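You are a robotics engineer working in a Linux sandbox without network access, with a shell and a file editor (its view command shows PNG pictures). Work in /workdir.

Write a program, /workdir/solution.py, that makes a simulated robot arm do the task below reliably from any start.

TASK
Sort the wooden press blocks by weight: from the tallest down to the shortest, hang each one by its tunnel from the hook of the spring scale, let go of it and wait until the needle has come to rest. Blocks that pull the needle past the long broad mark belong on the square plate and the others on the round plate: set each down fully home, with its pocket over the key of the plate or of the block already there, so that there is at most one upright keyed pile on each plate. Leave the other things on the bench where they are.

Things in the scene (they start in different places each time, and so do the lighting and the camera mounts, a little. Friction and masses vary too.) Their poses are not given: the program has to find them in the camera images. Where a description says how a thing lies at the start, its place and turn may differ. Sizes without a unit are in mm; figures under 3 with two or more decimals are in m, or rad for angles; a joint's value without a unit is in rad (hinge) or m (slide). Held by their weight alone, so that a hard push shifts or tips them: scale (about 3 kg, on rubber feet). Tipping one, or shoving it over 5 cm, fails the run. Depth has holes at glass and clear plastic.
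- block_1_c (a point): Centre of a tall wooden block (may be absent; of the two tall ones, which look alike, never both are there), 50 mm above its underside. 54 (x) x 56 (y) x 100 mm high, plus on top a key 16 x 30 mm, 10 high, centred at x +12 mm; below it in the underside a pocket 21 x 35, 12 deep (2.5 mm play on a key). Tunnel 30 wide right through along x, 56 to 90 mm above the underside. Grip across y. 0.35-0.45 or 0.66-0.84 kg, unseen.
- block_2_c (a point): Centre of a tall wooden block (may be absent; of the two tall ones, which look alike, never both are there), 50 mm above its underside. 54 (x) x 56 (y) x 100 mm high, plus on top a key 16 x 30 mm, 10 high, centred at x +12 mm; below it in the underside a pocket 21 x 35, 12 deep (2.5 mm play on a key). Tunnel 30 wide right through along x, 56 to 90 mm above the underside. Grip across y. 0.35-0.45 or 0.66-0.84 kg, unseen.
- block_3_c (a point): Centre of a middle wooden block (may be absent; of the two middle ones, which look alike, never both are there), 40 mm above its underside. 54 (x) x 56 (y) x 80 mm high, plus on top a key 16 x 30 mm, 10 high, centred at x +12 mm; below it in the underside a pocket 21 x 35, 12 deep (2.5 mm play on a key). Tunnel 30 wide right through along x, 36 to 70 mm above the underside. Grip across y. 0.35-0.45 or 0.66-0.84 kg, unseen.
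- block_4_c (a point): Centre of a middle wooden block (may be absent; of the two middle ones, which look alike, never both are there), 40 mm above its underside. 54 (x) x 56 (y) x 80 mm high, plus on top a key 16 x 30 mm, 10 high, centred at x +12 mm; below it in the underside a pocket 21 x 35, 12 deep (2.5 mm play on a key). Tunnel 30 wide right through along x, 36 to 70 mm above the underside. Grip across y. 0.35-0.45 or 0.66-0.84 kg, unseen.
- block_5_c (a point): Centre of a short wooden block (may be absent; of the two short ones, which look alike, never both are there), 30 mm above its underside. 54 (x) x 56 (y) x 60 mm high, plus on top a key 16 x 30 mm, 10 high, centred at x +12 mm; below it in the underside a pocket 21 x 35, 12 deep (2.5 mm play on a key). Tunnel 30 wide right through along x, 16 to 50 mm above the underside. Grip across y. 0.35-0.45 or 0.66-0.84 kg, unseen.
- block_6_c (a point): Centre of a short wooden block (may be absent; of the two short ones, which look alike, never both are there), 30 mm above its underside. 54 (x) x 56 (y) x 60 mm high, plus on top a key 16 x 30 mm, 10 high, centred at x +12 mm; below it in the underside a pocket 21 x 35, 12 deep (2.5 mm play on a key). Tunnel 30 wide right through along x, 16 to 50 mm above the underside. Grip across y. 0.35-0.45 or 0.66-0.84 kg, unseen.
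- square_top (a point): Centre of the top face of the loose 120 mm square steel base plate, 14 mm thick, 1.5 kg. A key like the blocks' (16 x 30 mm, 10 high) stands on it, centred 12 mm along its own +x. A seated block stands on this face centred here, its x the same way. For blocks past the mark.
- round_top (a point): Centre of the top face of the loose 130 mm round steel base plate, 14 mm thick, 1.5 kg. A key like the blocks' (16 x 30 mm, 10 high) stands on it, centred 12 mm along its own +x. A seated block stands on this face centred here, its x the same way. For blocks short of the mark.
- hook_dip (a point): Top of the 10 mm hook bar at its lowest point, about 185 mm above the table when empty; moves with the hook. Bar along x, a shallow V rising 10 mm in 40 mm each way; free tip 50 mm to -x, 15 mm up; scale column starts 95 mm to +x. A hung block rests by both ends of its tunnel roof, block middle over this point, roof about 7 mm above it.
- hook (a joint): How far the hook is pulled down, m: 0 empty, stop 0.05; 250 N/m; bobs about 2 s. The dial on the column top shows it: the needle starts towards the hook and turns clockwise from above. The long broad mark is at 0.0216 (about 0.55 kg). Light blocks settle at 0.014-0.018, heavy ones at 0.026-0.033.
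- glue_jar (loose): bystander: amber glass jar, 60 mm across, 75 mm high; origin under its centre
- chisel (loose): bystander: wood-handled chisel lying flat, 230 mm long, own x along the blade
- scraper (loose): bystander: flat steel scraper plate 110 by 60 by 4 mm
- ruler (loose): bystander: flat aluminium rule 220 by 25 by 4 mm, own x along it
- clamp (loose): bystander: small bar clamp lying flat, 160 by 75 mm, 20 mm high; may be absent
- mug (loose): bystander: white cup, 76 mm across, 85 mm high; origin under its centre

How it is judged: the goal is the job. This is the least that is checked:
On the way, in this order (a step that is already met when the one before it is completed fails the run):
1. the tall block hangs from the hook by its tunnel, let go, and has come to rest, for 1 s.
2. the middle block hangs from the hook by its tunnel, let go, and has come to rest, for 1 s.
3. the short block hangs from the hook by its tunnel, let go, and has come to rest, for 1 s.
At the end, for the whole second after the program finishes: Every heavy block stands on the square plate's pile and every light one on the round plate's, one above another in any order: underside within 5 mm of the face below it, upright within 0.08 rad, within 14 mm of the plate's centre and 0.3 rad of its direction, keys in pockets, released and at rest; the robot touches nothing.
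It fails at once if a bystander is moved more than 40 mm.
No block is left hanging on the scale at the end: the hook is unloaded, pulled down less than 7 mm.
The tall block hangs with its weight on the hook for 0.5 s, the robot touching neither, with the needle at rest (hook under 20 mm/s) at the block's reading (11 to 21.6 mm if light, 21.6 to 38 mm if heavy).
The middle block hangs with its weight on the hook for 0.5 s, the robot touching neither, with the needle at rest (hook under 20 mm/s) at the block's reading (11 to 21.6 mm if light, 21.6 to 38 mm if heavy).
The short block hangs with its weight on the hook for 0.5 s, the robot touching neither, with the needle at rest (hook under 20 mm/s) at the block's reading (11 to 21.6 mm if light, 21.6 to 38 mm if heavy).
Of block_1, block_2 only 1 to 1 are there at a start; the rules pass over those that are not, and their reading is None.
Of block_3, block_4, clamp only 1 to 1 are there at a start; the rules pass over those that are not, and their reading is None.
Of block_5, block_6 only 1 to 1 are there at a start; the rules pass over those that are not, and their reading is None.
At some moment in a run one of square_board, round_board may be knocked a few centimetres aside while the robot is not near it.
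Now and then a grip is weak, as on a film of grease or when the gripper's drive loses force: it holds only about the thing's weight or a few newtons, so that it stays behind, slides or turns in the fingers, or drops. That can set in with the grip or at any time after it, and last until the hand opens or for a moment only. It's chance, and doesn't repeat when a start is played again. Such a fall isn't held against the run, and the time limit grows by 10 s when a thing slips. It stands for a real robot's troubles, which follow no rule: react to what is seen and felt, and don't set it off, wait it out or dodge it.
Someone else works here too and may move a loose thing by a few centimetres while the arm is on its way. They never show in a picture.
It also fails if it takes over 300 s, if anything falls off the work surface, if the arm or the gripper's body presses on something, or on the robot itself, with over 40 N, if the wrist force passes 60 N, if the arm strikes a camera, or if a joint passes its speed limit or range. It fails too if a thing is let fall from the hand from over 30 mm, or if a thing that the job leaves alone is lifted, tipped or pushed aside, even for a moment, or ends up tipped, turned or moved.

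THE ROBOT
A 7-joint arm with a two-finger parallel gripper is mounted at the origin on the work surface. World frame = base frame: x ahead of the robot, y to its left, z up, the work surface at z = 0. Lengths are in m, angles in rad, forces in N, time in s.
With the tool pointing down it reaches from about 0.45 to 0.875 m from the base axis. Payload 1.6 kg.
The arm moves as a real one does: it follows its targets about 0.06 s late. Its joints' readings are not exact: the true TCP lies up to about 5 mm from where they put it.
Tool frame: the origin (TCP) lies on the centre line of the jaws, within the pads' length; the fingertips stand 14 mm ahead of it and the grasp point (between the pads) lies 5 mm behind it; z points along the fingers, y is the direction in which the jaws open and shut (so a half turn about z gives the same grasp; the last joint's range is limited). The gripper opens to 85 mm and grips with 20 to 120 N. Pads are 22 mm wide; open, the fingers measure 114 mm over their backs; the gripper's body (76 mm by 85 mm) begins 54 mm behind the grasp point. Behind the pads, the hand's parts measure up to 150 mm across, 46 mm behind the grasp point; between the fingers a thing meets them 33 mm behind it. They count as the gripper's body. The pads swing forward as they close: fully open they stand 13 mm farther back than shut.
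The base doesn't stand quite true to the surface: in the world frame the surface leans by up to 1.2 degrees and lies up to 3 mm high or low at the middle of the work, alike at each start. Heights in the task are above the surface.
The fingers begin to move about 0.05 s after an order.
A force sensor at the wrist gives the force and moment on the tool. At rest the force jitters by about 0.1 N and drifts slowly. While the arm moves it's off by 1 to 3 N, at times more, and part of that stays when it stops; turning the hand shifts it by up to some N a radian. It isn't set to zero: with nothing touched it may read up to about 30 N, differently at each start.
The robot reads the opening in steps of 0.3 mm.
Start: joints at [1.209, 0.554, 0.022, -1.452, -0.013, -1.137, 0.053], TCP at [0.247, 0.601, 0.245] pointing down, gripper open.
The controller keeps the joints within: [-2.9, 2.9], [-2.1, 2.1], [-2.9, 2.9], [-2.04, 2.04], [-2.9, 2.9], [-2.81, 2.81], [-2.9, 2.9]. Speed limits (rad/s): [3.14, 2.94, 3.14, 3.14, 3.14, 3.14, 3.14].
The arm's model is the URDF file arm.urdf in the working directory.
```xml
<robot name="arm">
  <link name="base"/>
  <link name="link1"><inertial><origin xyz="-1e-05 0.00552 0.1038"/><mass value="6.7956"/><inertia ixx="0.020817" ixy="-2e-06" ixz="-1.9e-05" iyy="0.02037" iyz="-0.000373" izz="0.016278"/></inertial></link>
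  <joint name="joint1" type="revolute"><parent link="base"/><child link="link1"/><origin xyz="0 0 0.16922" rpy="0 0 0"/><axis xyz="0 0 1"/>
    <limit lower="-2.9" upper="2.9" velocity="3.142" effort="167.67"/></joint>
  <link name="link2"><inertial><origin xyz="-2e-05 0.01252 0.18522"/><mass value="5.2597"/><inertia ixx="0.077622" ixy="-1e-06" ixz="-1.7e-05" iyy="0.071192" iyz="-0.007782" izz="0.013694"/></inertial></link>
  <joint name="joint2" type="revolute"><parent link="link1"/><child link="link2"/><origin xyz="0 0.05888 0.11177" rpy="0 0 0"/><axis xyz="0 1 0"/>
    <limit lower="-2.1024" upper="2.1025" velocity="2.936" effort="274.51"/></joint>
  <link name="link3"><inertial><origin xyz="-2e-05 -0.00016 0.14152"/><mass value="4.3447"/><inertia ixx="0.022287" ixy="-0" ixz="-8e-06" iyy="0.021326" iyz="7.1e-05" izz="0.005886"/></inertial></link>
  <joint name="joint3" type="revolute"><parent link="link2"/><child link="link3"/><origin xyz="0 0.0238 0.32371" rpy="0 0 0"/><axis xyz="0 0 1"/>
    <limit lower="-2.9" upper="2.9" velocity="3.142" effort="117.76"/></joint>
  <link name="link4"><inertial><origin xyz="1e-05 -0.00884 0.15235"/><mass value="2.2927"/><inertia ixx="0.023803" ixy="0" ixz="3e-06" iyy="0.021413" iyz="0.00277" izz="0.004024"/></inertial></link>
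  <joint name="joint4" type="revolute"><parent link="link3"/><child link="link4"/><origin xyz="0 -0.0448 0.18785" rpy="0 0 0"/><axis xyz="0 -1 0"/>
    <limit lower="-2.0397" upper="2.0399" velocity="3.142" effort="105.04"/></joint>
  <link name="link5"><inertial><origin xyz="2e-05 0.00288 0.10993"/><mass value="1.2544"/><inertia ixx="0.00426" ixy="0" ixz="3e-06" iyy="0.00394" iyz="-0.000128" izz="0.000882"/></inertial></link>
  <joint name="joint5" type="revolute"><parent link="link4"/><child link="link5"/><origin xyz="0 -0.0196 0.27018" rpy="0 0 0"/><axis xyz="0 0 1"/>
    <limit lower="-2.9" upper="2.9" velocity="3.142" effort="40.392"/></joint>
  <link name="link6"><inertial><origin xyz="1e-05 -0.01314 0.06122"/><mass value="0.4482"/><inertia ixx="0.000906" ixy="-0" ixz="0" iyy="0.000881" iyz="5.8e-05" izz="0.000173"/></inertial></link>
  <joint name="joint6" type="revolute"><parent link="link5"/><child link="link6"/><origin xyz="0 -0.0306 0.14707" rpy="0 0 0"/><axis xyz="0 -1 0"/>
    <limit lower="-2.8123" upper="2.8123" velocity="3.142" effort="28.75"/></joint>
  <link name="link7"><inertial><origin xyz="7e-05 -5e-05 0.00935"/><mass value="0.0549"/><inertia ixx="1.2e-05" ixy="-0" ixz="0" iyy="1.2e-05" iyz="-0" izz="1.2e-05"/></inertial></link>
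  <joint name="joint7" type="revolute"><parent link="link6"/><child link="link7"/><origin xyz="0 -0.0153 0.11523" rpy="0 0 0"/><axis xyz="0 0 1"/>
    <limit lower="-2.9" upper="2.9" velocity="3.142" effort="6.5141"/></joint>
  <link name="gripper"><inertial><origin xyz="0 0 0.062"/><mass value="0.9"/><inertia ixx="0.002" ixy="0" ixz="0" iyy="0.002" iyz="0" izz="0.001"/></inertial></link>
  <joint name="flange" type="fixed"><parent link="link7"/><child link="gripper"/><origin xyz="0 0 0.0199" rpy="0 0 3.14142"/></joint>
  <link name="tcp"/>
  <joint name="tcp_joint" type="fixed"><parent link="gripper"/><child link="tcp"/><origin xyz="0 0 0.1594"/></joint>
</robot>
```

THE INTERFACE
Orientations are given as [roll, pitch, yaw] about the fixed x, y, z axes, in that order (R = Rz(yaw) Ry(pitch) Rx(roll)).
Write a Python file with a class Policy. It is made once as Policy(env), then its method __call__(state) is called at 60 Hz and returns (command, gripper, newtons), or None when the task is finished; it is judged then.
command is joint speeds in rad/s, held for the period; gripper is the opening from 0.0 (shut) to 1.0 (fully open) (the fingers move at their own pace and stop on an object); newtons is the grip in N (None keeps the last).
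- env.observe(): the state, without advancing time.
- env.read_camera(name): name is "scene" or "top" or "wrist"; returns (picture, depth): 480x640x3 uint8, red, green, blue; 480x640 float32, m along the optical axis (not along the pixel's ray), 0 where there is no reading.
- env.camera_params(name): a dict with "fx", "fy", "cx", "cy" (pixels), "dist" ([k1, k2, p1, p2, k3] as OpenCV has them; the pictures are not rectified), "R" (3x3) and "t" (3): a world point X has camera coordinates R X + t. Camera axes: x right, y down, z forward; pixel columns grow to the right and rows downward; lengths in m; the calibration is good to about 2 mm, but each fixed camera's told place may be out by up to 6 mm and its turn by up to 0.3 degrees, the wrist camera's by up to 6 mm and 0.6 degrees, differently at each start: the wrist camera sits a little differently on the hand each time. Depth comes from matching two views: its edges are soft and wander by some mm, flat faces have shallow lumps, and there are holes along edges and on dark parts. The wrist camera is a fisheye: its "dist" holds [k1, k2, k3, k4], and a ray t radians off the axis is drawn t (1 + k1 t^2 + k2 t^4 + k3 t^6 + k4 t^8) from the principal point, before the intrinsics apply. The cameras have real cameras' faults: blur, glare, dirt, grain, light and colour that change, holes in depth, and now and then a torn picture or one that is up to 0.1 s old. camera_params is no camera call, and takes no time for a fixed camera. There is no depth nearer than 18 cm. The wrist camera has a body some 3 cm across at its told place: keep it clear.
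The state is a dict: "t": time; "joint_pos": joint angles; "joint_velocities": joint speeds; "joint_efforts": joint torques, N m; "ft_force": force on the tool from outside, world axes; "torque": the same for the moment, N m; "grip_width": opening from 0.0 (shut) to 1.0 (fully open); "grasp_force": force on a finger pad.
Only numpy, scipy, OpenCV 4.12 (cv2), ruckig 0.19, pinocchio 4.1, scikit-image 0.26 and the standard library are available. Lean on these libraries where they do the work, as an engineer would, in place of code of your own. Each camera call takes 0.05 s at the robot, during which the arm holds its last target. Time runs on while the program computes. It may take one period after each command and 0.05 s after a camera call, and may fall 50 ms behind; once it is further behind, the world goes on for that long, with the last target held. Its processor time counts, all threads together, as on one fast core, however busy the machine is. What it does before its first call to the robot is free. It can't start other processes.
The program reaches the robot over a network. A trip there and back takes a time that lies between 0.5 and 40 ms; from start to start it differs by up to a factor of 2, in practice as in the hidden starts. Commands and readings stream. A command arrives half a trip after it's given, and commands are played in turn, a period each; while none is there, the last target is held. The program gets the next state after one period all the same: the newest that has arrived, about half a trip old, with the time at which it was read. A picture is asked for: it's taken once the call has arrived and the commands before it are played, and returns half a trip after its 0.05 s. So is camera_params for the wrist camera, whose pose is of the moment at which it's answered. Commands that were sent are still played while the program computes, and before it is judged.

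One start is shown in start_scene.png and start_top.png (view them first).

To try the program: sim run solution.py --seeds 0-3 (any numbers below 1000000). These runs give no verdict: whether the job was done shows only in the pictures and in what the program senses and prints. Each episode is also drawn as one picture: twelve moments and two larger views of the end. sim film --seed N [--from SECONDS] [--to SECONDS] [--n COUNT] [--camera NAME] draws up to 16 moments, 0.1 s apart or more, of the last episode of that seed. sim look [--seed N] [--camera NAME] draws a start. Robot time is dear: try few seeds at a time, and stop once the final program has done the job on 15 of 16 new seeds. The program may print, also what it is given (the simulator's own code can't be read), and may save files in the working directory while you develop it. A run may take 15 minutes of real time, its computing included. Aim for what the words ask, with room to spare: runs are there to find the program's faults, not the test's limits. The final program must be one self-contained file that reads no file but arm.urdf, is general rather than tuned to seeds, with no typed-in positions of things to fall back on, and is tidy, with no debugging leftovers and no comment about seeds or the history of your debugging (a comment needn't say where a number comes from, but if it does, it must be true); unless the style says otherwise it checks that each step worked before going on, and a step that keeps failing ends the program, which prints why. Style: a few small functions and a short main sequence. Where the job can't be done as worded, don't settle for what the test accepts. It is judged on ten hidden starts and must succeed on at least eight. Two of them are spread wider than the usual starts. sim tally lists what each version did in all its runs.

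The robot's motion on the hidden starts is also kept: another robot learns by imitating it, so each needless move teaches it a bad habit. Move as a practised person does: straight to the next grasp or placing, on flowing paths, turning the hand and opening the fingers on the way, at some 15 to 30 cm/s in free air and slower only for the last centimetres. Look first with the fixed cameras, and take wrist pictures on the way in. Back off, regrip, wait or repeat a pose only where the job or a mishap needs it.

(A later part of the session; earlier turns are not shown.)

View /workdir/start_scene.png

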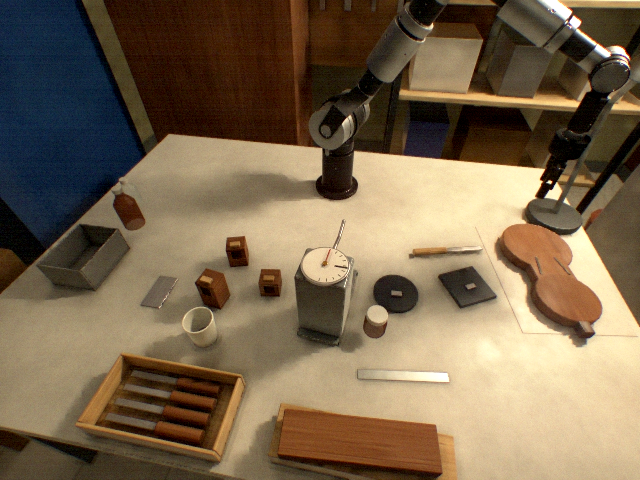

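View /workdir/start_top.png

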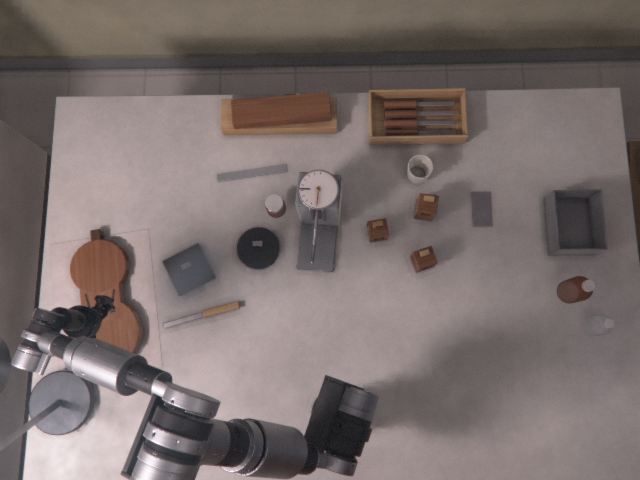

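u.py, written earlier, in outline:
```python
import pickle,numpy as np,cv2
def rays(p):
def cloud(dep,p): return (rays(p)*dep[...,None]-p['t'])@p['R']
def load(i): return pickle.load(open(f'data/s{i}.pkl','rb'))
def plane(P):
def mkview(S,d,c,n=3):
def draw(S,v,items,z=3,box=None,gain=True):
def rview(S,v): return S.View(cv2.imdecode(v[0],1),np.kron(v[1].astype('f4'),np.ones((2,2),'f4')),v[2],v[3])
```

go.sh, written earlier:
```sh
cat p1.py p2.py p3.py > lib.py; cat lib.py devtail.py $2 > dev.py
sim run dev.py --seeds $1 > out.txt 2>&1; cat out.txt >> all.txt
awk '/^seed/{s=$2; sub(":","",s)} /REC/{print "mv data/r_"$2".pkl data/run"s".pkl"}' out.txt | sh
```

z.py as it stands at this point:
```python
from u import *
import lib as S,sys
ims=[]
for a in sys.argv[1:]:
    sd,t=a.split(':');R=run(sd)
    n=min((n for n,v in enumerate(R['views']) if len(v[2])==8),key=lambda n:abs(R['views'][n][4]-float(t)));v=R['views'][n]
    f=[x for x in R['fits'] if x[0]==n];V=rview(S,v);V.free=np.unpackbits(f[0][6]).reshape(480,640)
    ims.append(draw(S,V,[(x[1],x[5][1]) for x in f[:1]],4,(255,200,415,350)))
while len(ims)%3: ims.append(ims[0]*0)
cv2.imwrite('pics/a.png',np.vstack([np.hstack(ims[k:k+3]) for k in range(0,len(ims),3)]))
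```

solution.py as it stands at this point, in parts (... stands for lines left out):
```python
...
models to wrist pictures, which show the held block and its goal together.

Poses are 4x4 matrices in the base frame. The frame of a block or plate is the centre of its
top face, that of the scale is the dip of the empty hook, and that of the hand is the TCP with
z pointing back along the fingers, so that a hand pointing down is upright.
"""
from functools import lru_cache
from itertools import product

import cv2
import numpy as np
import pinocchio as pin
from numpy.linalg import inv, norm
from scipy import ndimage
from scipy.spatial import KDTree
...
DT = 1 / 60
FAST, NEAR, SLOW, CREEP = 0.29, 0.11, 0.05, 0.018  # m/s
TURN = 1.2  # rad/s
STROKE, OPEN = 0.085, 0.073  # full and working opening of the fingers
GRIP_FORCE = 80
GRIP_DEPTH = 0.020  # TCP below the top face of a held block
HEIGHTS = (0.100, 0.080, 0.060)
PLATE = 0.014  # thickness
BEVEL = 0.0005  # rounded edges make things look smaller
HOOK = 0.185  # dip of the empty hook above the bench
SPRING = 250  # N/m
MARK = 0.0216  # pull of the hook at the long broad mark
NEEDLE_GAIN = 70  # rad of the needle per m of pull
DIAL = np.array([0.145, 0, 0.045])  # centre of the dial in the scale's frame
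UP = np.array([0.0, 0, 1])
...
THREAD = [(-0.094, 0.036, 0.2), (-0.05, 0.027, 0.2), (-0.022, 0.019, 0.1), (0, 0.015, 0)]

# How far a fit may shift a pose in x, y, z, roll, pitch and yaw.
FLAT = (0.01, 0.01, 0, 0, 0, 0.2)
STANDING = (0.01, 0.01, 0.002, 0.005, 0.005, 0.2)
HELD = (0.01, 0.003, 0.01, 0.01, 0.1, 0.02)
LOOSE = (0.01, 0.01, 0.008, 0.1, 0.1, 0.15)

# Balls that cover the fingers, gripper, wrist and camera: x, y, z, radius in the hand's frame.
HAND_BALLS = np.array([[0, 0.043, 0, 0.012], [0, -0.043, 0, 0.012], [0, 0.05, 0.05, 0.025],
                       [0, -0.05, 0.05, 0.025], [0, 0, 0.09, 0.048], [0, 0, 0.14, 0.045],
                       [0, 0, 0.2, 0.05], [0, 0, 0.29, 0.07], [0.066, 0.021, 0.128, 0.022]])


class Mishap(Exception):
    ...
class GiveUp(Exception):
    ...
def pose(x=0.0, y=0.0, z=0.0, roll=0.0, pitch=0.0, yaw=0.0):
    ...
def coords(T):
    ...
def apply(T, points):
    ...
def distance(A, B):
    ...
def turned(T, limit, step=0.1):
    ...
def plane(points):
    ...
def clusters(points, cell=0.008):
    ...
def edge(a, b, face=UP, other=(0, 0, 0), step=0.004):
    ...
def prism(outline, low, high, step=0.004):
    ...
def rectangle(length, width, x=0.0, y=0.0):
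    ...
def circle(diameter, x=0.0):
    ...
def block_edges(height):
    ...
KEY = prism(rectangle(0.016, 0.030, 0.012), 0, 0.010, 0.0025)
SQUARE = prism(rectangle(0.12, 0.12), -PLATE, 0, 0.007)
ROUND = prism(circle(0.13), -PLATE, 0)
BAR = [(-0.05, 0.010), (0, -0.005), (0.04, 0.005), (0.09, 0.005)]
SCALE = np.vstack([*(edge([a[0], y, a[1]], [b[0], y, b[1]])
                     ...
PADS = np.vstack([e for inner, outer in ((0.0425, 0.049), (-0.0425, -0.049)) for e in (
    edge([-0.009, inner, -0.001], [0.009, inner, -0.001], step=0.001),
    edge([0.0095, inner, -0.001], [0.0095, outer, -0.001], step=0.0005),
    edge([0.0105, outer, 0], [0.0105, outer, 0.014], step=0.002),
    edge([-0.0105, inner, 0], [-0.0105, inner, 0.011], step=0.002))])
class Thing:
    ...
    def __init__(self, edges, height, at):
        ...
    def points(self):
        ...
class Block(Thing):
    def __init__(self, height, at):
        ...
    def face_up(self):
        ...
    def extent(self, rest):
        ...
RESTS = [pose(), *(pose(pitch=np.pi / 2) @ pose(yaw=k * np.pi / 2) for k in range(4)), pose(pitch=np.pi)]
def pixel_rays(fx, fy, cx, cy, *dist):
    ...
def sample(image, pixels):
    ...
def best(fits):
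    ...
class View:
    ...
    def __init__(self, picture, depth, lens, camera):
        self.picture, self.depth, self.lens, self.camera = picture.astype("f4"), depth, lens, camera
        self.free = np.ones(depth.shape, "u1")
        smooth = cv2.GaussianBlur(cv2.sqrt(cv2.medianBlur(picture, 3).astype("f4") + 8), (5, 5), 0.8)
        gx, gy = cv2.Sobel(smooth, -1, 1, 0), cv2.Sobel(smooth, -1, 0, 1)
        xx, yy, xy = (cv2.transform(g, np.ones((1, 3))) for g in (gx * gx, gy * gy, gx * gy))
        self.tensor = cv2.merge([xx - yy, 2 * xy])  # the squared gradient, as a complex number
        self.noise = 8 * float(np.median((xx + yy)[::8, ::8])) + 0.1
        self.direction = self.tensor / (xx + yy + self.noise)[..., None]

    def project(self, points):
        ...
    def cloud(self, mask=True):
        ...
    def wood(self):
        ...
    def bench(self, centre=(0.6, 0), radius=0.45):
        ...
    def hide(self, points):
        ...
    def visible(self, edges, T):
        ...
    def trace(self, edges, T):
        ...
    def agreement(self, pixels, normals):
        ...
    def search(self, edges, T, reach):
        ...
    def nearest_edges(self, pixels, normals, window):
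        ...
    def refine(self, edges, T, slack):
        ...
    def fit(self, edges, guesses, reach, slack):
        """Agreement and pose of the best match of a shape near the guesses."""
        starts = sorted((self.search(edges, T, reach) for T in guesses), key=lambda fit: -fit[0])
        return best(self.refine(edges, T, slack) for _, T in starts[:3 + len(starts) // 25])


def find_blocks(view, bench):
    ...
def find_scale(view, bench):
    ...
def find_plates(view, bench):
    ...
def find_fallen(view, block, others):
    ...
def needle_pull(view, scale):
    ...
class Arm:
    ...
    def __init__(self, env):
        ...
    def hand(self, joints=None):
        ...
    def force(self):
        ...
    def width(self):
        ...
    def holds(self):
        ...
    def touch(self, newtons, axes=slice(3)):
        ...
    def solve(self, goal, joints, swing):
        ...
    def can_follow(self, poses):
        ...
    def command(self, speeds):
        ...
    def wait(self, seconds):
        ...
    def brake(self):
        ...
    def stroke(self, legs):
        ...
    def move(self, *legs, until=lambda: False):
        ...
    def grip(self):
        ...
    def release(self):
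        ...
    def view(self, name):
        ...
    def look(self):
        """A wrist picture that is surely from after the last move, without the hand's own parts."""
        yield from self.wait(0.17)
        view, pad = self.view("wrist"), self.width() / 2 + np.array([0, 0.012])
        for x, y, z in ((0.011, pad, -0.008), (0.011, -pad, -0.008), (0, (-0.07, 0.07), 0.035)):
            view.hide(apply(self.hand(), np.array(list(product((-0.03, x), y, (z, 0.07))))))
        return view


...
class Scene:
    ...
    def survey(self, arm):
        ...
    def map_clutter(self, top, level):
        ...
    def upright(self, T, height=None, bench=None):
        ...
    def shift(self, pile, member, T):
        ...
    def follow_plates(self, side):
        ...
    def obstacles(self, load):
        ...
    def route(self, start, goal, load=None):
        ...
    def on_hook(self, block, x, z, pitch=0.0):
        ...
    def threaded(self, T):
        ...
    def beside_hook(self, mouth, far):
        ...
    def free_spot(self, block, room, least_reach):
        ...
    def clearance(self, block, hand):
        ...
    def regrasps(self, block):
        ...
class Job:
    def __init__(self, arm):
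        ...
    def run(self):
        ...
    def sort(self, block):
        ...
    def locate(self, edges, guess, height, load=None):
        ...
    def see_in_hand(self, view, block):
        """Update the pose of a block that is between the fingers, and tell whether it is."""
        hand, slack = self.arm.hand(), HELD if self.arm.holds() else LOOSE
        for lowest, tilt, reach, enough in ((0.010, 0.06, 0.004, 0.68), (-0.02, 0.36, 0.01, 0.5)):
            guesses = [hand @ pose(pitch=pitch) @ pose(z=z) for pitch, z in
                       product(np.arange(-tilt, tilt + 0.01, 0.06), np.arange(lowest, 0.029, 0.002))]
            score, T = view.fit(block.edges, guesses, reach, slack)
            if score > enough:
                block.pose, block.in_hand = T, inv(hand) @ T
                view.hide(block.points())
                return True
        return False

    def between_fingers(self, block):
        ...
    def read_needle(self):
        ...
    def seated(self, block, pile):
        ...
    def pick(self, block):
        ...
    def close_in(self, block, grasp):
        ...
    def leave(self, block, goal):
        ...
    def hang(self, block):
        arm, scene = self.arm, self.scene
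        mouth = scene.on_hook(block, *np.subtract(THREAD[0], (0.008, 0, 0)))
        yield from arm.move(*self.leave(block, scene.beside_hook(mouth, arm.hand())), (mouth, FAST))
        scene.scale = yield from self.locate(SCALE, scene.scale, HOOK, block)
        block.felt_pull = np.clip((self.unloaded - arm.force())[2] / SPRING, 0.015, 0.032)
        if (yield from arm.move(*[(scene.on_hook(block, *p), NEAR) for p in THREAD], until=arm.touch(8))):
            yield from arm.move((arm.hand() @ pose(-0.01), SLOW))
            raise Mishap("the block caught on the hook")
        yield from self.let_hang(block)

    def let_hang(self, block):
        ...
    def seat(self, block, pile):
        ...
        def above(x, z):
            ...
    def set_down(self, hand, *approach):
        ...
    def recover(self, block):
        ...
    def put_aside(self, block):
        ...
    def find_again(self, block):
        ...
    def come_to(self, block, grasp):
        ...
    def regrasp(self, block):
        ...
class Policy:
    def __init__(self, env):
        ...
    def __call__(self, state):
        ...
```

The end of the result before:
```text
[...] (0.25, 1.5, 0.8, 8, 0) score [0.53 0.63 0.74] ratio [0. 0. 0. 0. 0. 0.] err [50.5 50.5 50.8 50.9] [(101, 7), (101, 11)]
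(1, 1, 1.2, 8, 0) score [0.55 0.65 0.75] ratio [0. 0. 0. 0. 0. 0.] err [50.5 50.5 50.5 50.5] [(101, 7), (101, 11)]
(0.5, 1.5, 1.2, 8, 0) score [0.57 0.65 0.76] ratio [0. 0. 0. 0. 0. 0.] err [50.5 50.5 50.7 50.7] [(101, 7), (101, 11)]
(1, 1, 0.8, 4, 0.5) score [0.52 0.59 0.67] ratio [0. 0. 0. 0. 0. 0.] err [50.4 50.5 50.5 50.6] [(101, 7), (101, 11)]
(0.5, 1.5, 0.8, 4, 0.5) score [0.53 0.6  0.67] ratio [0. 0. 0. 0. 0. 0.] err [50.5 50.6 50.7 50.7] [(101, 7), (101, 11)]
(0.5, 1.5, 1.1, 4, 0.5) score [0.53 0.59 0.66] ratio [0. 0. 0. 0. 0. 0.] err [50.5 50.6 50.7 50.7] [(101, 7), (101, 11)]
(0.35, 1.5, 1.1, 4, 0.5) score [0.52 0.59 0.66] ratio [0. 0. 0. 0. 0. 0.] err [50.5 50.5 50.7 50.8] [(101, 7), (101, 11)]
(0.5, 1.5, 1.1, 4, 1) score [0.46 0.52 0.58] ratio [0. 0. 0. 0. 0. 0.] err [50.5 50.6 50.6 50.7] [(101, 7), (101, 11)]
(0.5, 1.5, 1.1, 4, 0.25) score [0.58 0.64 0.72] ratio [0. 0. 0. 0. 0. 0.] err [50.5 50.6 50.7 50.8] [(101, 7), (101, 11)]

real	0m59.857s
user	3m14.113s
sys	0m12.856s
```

```bash
cd /workdir; sed -i 's/lo\*UP))\*/lo*UP)-lo*UP)*/' bench.py; python3 bench.py
```

```text
(1, 1, 0.8, 8, 0) score [0.57 0.67 0.77] ratio [0.98 1.03 1.04 1.05 1.06 1.07] err [0.9 1.  1.3 3.6] [(101, 7), (101, 26)]
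(0.5, 1.5, 0.8, 8, 0) score [0.57 0.65 0.77] ratio [0.   1.06 1.08 1.1  1.1  1.1 ] err [1.  1.2 1.4 2.7] [(105, 12), (102, 16)]
(0.25, 1.5, 0.8, 8, 0) score [0.53 0.63 0.74] ratio [0.   1.02 1.03 1.04 1.05 1.1 ] err [0.9 1.  1.5 2.7] [(105, 12), (105, 28)]
(1, 1, 1.2, 8, 0) score [0.55 0.65 0.75] ratio [1.   1.   1.03 1.04 1.06 1.06] err [1.  1.2 1.8 2. ] [(102, 33), (101, 7)]
(0.5, 1.5, 1.2, 8, 0) score [0.57 0.65 0.76] ratio [0.   1.05 1.06 1.09 1.1  1.1 ] err [1.1 1.1 1.5 2.7] [(105, 12), (102, 16)]
(1, 1, 0.8, 4, 0.5) score [0.52 0.59 0.67] ratio [0.99 1.06 1.07 1.07 1.07 1.08] err [0.8 0.9 1.  3.8] [(101, 7), (105, 33)]
(0.5, 1.5, 0.8, 4, 0.5) score [0.53 0.6  0.67] ratio [0.   1.05 1.1  1.11 1.11 1.12] err [1.  1.3 1.4 2.7] [(105, 12), (102, 16)]
(0.5, 1.5, 1.1, 4, 0.5) score [0.53 0.59 0.66] ratio [0.   1.04 1.07 1.1  1.1  1.12] err [1.  1.2 1.5 2.7] [(105, 12), (102, 16)]
(0.35, 1.5, 1.1, 4, 0.5) score [0.52 0.59 0.66] ratio [0.   1.02 1.09 1.1  1.11 1.12] err [1.1 1.1 1.6 2.7] [(105, 12), (102, 16)]
(0.5, 1.5, 1.1, 4, 1) score [0.46 0.52 0.58] ratio [0.   1.04 1.08 1.1  1.11 1.11] err [1.  1.2 1.5 2.7] [(105, 12), (102, 16)]
(0.5, 1.5, 1.1, 4, 0.25) score [0.58 0.64 0.72] ratio [0.   1.04 1.06 1.09 1.1  1.12] err [1.1 1.2 1.5 2.7] [(105, 12), (102, 16)]
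```

```bash
cd /workdir; python3 - <<'E'
s=open('solution.py').read()
def rep(a,b):
    global s
    assert a in s,a
    s=s.replace(a,b)
rep('''        smooth = cv2.GaussianBlur(cv2.sqrt(cv2.medianBlur(picture, 3).astype("f4") + 8), (5, 5), 0.8)
''','''        tones = cv2.transform(cv2.sqrt(cv2.medianBlur(picture, 3).astype("f4") + 8), TONES)
        smooth = cv2.GaussianBlur(tones, (5, 5), 0.8)
''')
rep('''# Balls that''','''# Brightness and two colour differences; brightness counts less, as wood grain and shadows lie in it.
TONES = np.array([[0.29, 0.29, 0.29], [1.06, 0, -1.06], [-0.61, 1.22, -0.61]])

# Balls that''')
rep('''        starts = sorted((self.search(edges, T, reach) for T in guesses), key=lambda fit: -fit[0])
        return best(self.refine(edges, T, slack) for _, T in starts[:3 + len(starts) // 25])
''','''        def evidence(fit):
            return fit[0] * np.sqrt(len(self.visible(edges, fit[1])))

        starts = sorted((self.search(edges, T, reach) for T in guesses), key=evidence, reverse=True)
        return max((self.refine(edges, T, slack) for _, T in starts[:4 + len(starts) // 30]), key=evidence)
''')
rep('''        for x, y, z in ((0.011, pad, -0.008), (0.011, -pad, -0.008), (0, (-0.07, 0.07), 0.035)):
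            view.hide(apply(self.hand(), np.array(list(product((-0.03, x), y, (z, 0.07))))))
''','''        palm = (-0.03, -0.004), (-0.07, 0.07), (0.035, 0.07)
        for box in [((-0.03, 0.011), y, (-0.008, 0.025)) for y in (pad, -pad)] + [palm]:
            view.hide(apply(self.hand(), np.array(list(product(*box)))))
''')
rep('''((0.010, 0.06, 0.004, 0.68), (-0.02, 0.36, 0.01, 0.5))''','''((0.010, 0.06, 0.003, 0.73), (-0.01, 0.42, 0.005, 0.48))''')
rep("np.arange(lowest, 0.029, 0.002)","np.arange(lowest, 0.029, 0.0025)")
open('solution.py','w').write(s)
E
cp solution.py lib.py; cat > v.py <<'E'
from u import *
import lib as S
from lib import *
ims=[]
for sd,t in((106,7.97),(101,22.19)):
    R=run(sd)
    for n,v in enumerate(R['views']):
        if abs(v[4]-t)<.1:
            f=[x for x in R['fits'] if x[0]==n][1];V=rview(S,v);r=V.fit(SCALE,*f[2:5]);print(r[0])
            ims.append(draw(S,V,[(SCALE,r[1])],4,(200,0,440,250)))
cv2.imwrite('pics/a.png',np.hstack(ims))
E
python3 v.py
```

View /workdir/pics/a.png

```text
0.4137523673530486
0.52603417355374
```

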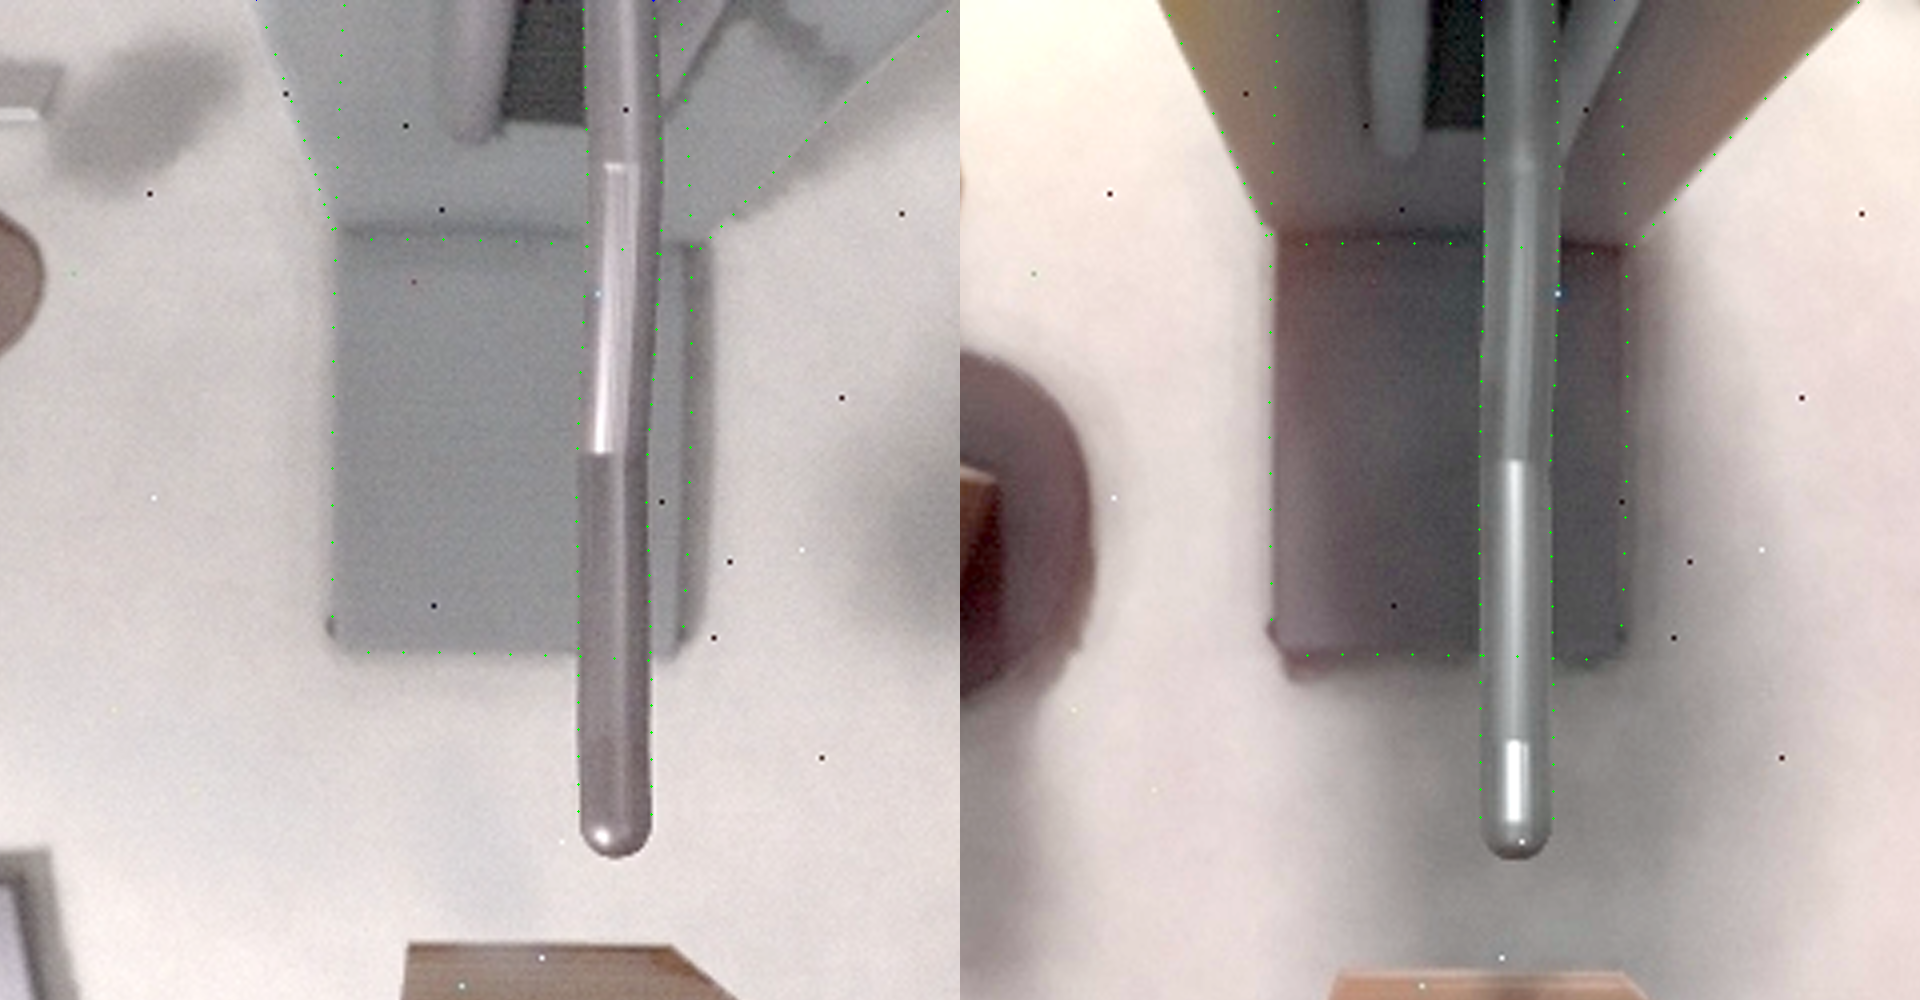

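```bash
cd /workdir; cat > ed.py <<'E'
s=open('solution.py').read()
def rep(a,b):
    global s
    assert s.count(a)==1,(s.count(a),a)
    s=s.replace(a,b);open('solution.py','w').write(s)
def cut(a,b,new):
    global s
    i=s.index(a);j=s.index(b,i);s=s[:i]+new+s[j:];open('solution.py','w').write(s)
E
python3 - <<'E'
from ed import *
cut("BAR = [","PADS =",'''BAR = [(-0.05, 0.010), (0, -0.005), (0.04, 0.005), (0.07, 0.005)]  # x and z of its centre line
HOOK_AND_FOOT = np.vstack([
    *(edge([a[0], y, a[1]], [b[0], y, b[1]]) for y in (-0.005, 0.005) for a, b in pairwise(BAR)),
    *(edge([*a, 0.010], [*b, 0.010]) for a, b in pairwise(circle(0.0105, -0.0505)[15:46:2])),
    prism(rectangle(0.138, 0.11, 0.027), -HOOK, 0.012 - HOOK, 0.01)])
SCALE = np.vstack([HOOK_AND_FOOT, prism(circle(0.1045, DIAL[0]), 0.037, DIAL[2]),
                   prism(rectangle(0.10, 0.11, DIAL[0]), 0.012 - HOOK, 0.037, 0.012)])
''')
rep("import product","import pairwise, product")
rep("self.locate(SCALE,","self.locate(HOOK_AND_FOOT,")
E
cp solution.py lib.py; cat > v.py <<'E'
from u import *
import lib as S
from lib import *
for sd in(101,102,104,105,106,107):
    R=run(sd);o=[]
    for f in R['fits']:
        if f[4]==STANDING and len(f[2])==3:
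            V=rview(S,R['views'][f[0]]);V.free=np.unpackbits(f[6]).reshape(480,640);h=f[1][:,0,0].max()>.15
            r=V.fit(HOOK_AND_FOOT if h else f[1],*f[2:5]);o.append('%s%.2f/%.1f'%('H'*int(h),r[0],1000*distance(r[1],f[5][1])))
    print(sd,*o)
for i in range(8):
    d=load(i);t=mkview(S,d,'top');s=mkview(S,d,'scene');B=t.bench();a,T=find_scale(t,B);sc,T=s.fit(SCALE,[s.bench()@inv(B)@T],.03,FLAT);print(np.array([a,sc,needle_pull(s,T),*[f[0] for f in find_plates(t,B)]]),np.array([coords(b[1])[5] for b in find_blocks(t,B)]))
E
python3 v.py
cat > inj.py <<'E'

_cmd, _leave = Arm.command, Job.leave
INJ = {'n': 0, 't': 1e9}
def leave(s, b, g):
    legs = _leave(s, b, g); INJ['n'] += 1; k = int(REC['name'])
    if INJ['n'] == 1 + k % 4:
        T = len(s.arm.stroke(legs)) * DT
        INJ['t'] = NOW[0] + T * (0.45 + (k // 4 % 5) * 0.08); note('INJECT', INJ['t'])
    return legs
def cmd(s, v):
    o = _cmd(s, v)
    return (o[0], 0.72, o[2]) if INJ['t'] < NOW[0] < INJ['t'] + 0.22 else o
Arm.command, Job.leave = cmd, leave
E
time sh go.sh 10-13 inj.py; grep -v -e 'fit flat' -e 'fit stand 3 0.[6-9]' -e 'held 24 0.[7-9]' -e 'loose 24' out.txt
```

```text
101 0.84/0.2 H0.54/3.4 0.86/0.1 0.83/0.3 H0.54/3.2 0.79/0.1 0.87/0.1 H0.47/7.9 0.86/0.0
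102 0.90/0.1 H0.57/2.1 0.91/0.2 0.87/0.3 H0.53/2.1 0.86/0.0 0.81/0.2 H0.59/1.5 0.81/0.1
104 0.90/0.3 H0.61/3.1 0.91/0.0 0.83/0.2 H0.60/2.2 0.90/0.0 0.79/0.2 H0.60/3.6 0.83/0.1
105 0.78/0.1 H0.62/1.3 0.90/0.1 0.84/0.2 H0.63/1.7 0.84/0.1 0.80/0.3 H0.62/1.4 0.80/0.1
106 0.65/0.1 H0.53/2.8 0.80/0.0 0.66/0.3 H0.50/3.1 0.67/0.2 0.64/0.1 H0.51/2.9 0.82/0.0
107 0.81/0.1 H0.59/3.4 0.89/0.0 0.80/0.2 H0.50/0.7 0.86/0.0 0.88/0.1
[ 0.6618  0.3761 -0.0011  0.6577  0.8109] [-0.2935 -0.1582]
[0.7381 0.5758 0.     0.8098 0.7651] [0.3046 0.0861 0.2922]
[ 0.5503  0.6078 -0.0011  0.8243  0.7857] [ 0.5532 -0.2969 -0.0665]
[ 0.695   0.6129 -0.0003  0.8594  0.7792] [-0.361   0.2455 -0.1334]
[0.6584 0.5938 0.     0.8492 0.763 ] [ 0.5007 -0.5272  0.127 ]
[ 0.6695  0.4809 -0.0009  0.8264  0.8567] [-0.0572  0.0553  0.1554]
[ 0.4484  0.5012 -0.0003  0.8396  0.8425] [0.0813 0.7185 0.0967]
[ 0.6568  0.6045 -0.0009  0.8636  0.7545] [-0.3636 -0.9386]
seed 10: ran (96.78 s, 9.77 s of it while the program computed)
  peaks (forces smoothed over 0.04 s; joint_speed as a share of its limit): {'wrist_N': 26.42, 'joint_speed': 0.67}; upsets: ['square_board knocked at 17.9 s']
  printed:
    REC 262213
    needle at 13.7 mm
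    11.21 INJECT 12.7148
    100 mm block: the grip gave way
    12.91 RECOVER 0.0613 0.0 [ 0.4305 -0.001   0.1909  0.0173  0.0732 -0.2115]
    14.98 fit loose 540 0.3848 [ 0.0416  0.1197  0.4941 -2.3427 -0.3983  2.0854]
    14.98 fit loose 540 0.7517 [ 0.29   -0.0447  0.01   -1.6378 -1.5385  2.7394]
    14.98 fit loose 540 0.1734 [ 0.3196  0.6716  0.0079  1.5287  0.0706 -1.102 ]
    14.98 fit loose 540 0.3377 [ 0.5306  0.7322  0.0069 -1.5949  0.0598 -0.9167]
    14.98 fit loose 540 0.6703 [ 0.2859 -0.0417  0.0163 -1.94   -1.5318  3.0437]
    14.98 fit loose 540 0.3183 [ 0.4956  0.0093  0.5981 -1.5777 -0.1448 -1.587 ]
    14.98 fit loose 540 0.3488 [ 0.4534 -0.6737 -0.0288 -3.1169 -0.0346  2.4613]
    14.98 fit loose 540 0.2703 [ 0.5253 -0.6658  0.0436  1.7676 -1.4512 -1.8165]
    14.98 fit loose 540 0.3631 [ 0.6736 -0.1588  0.17    1.5792 -0.0121 -0.8944]
    19.50 fit loose 540 0.7879 [ 0.2932 -0.0501  0.0234 -0.4282 -1.5059  1.5826]
    100 mm block: the grip gave way
    24.18 RECOVER 0.0551 44.8747 [ 0.3265  0.0253  0.0281 -0.0422  0.8577  1.1229]
    28.67 fit held 24 0.074 [ 0.0009  0.0037  0.0221 -0.0003 -0.0843 -0.0043]
    28.67 fit held 240 0.2936 [ 0.005  -0.0014  0.0209 -0.0028  0.3363 -0.0071]
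    29.02 fit held 24 0.0611 [ 0.      0.0021  0.0231 -0.0008  0.0164 -0.0062]
    29.02 fit held 240 0.2835 [ 0.0043 -0.0013  0.0188 -0.0027  0.3382 -0.007 ]
    29.99 fit held 24 0.0921 [-0.0003  0.002   0.023  -0.0006  0.0849 -0.0042]
    29.99 fit held 240 0.3108 [ 0.0061 -0.001   0.0233 -0.0029  0.338  -0.0075]
    30.38 fit held 24 0.0777 [ 0.0022  0.0013  0.0286 -0.0009  0.0256 -0.0069]
    30.38 fit held 240 0.3145 [ 0.0053 -0.0014  0.0211 -0.0029  0.3344 -0.0076]
    100 mm block: the wrist camera does not see what it should
    30.38 RECOVER 0.0568 82.8831 [ 0.428   0.0777  0.1591  0.0038 -0.0248 -0.2782]
    36.00 fit loose 540 0.7502 [ 0.3857  0.2007  0.0203  1.8322 -1.5106 -2.1747]
    48.17 fit loose 540 0.8445 [ 0.5243  0.2575  0.0219 -1.6805  1.5517 -1.0862]
    100 mm block: the grip gave way
    51.92 RECOVER 0.0551 40.391 [ 0.5089  0.2476  0.0313 -0.0273  0.8028  0.575 ]
    55.91 fit held 24 0.0973 [0.002  0.0018 0.024  0.     0.0484 0.0031]
    55.91 fit held 240 0.3248 [ 0.005  -0.0028  0.0158  0.0011  0.3385  0.0031]
    56.28 fit held 24 0.0805 [0.002  0.0021 0.024  0.0002 0.0494 0.0034]
    56.28 fit held 240 0.3165 [ 0.005  -0.0028  0.0157  0.0011  0.3385  0.003 ]
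    57.25 fit held 24 0.1031 [-0.0015  0.0002  0.0231 -0.0002 -0.0576 -0.0031]
    57.25 fit held 240 0.6191 [0.0043 0.0015 0.0336 0.0016 0.3585 0.0043]
    100 mm block: the block is not fully home
    59.27 RECOVER 0.0729 0.0 [ 0.4883  0.0531  0.0955  0.0021 -0.3629 -0.2987]
    61.89 fit loose 540 0.862 [ 0.4459  0.0629  0.1148 -0.0203  0.277   2.8363]
    73.46 fit loose 540 0.8287 [ 0.711   0.0334  0.0993 -0.0013 -0.0189  0.2385]
    80.18 SEAT [ 0.0001  0.0001  0.0002  0.0012 -0.0105  0.005 ]
    needle at 13.7 mm
    94.62 SEAT [ 0.001  -0.     -0.0021  0.0031 -0.0208 -0.0014]
seed 11: ran (19.79 s, 8.46 s of it while the program computed)
  peaks (forces smoothed over 0.04 s; joint_speed as a share of its limit): {'wrist_N': 7.89, 'joint_speed': 0.32}
  printed:
    REC 022152
    5.33 INJECT 6.5408
    100 mm block: the grip gave way
    6.73 RECOVER 0.0613 0.0 [ 0.3807  0.0002  0.201  -0.0028  0.046   0.1696]
    8.75 fit loose 540 0.4073 [ 0.8384 -0.1025  0.0365 -2.1249  1.3433 -0.568 ]
    8.75 fit loose 540 0.1939 [ 0.13    0.7436  0.0076  1.3252 -1.5221 -1.1895]
    8.75 fit loose 540 0.7301 [ 0.1746  0.0045  0.0204  2.5758 -1.5629 -2.8055]
    8.75 fit loose 540 0.4121 [-0.0125  0.7759  0.1631  0.0117  0.19   -2.3623]
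    8.75 fit loose 540 0.7397 [ 0.1747  0.0017  0.0152  1.5771  0.0167 -1.8167]
    8.75 fit loose 540 0.2482 [ 0.2793  0.2701  0.6067  2.1519 -1.4644  2.7122]
    8.75 fit loose 540 0.2681 [ 0.2834  0.6993  0.0067  1.6191  0.1774 -1.4712]
    8.75 fit loose 540 0.4384 [ 0.5906  0.2188 -0.0275 -3.0587  0.0168  1.1192]
    8.75 fit loose 540 0.3953 [ 0.6364 -0.2156 -0.0263  3.0161 -0.1056 -1.1803]
    13.14 fit loose 540 0.4079 [ 0.1524  0.6783  0.0077  1.4326  0.1436 -2.5084]
    13.14 fit loose 540 0.6989 [ 0.1754  0.0048  0.0211 -2.0686  1.5332  0.8529]
    13.14 fit loose 540 0.2418 [0.3039 0.734  0.0108 1.1628 1.5061 3.1094]
    13.14 fit loose 540 0.4682 [-0.0045  0.8476  0.0695 -1.511  -0.0299  0.9517]
    13.14 fit loose 540 0.4347 [ 0.5922  0.2195 -0.0254 -3.0715 -0.0214  1.1761]
    13.14 fit loose 540 0.365 [ 0.6404 -0.2223 -0.0264  3.0481 -0.0021 -0.4235]
    15.99 fit loose 540 0.3449 [ 0.1553  0.671   0.0109  1.6306  0.1705 -2.4868]
    15.99 fit loose 540 0.7175 [ 0.1745  0.0039  0.0269  1.7934  1.5674 -1.5691]
    15.99 fit loose 540 0.4491 [-0.0054  0.8474  0.089   1.5075  0.0341 -2.1858]
    15.99 fit loose 540 0.3451 [ 0.6253  0.1032  0.2029 -1.4044 -1.3427 -0.5982]
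    15.99 fit loose 540 0.4332 [ 0.5913  0.2185 -0.026  -3.0588  0.0181  1.1248]
    15.99 fit loose 540 0.3894 [ 0.6382 -0.2147 -0.0254  3.0412 -0.0757 -1.2609]
    stopped: a lost block was not found again
seed 12: stopped at 23.82 s: the force at the wrist passed 60 N (23.82 s, 1.25 s of it while the program computed)
  peaks (forces smoothed over 0.04 s; joint_speed as a share of its limit): {'wrist_N': 63.67, 'joint_speed': 0.7}; upsets: ['square_board knocked at 16.7 s']
  printed:
    REC 136665
    8.96 fit stand 3 0.5788 [ 0.001  -0.0068  0.0001  0.0024  0.0005 -0.0042]
    needle at 15.7 mm
    13.03 INJECT 14.1463
    100 mm block: the grip gave way
    14.25 RECOVER 0.0603 0.0 [ 0.5228  0.1105  0.2087 -0.0071  0.1726 -0.1288]
    16.68 fit loose 540 0.7015 [ 0.5575  0.1261  0.0416  1.5622  0.0284 -2.1082]
seed 13: ran (28.08 s, 2.44 s of it while the program computed)
  peaks (forces smoothed over 0.04 s; joint_speed as a share of its limit): {'wrist_N': 7.73, 'joint_speed': 0.39}; upsets: ['scale was moved 32 mm at 2.7 s']
  printed:
    REC 134515
    8.20 fit stand 3 0.1709 [-0.017   0.0165  0.0006 -0.0001  0.      0.0157]
    8.20 fit stand 13 0.5848 [-0.0172 -0.0338  0.0008  0.0015 -0.0005  0.0828]
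    100 mm block: the block does not weigh on the hook
    13.03 RECOVER 0.0729 0.0 [ 0.533   0.0061  0.1661  0.0061 -0.025  -0.0229]
    100 mm block: the block does not weigh on the hook
    14.82 RECOVER 0.0729 0.0 [ 0.533   0.0061  0.1662  0.0061 -0.025  -0.0229]
    100 mm block: the block does not weigh on the hook
    16.62 RECOVER 0.0729 0.0 [ 0.533   0.0061  0.1661  0.0061 -0.025  -0.0229]
    100 mm block: the block does not weigh on the hook
    18.42 RECOVER 0.0729 0.0 [ 0.533   0.0061  0.1662  0.0061 -0.025  -0.0229]
    100 mm block: the block does not weigh on the hook
    20.21 RECOVER 0.0729 0.0 [ 0.533   0.0061  0.1662  0.0061 -0.025  -0.023 ]
    100 mm block: the block does not weigh on the hook
    21.98 RECOVER 0.0729 0.0 [ 0.533   0.0061  0.1662  0.0061 -0.025  -0.0229]
    100 mm block: the block does not weigh on the hook
    24.73 RECOVER 0.0729 0.0 [ 0.533   0.0061  0.1662  0.0061 -0.0251 -0.0229]
    100 mm block: the block does not weigh on the hook
    stopped: too many mishaps with one block
seed 10 drawn, picture: /workdir/pics/film_25_10.png
seed 11 drawn, picture: /workdir/pics/film_25_11.png
seed 12 drawn, picture: /workdir/pics/film_25_12.png
seed 13 drawn, picture: /workdir/pics/film_25_13.png
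4 run
mv: cannot stat 'data/r_136665.pkl': No such file or directory

real	4m53.936s
user	0m0.066s
sys	0m0.031s
```

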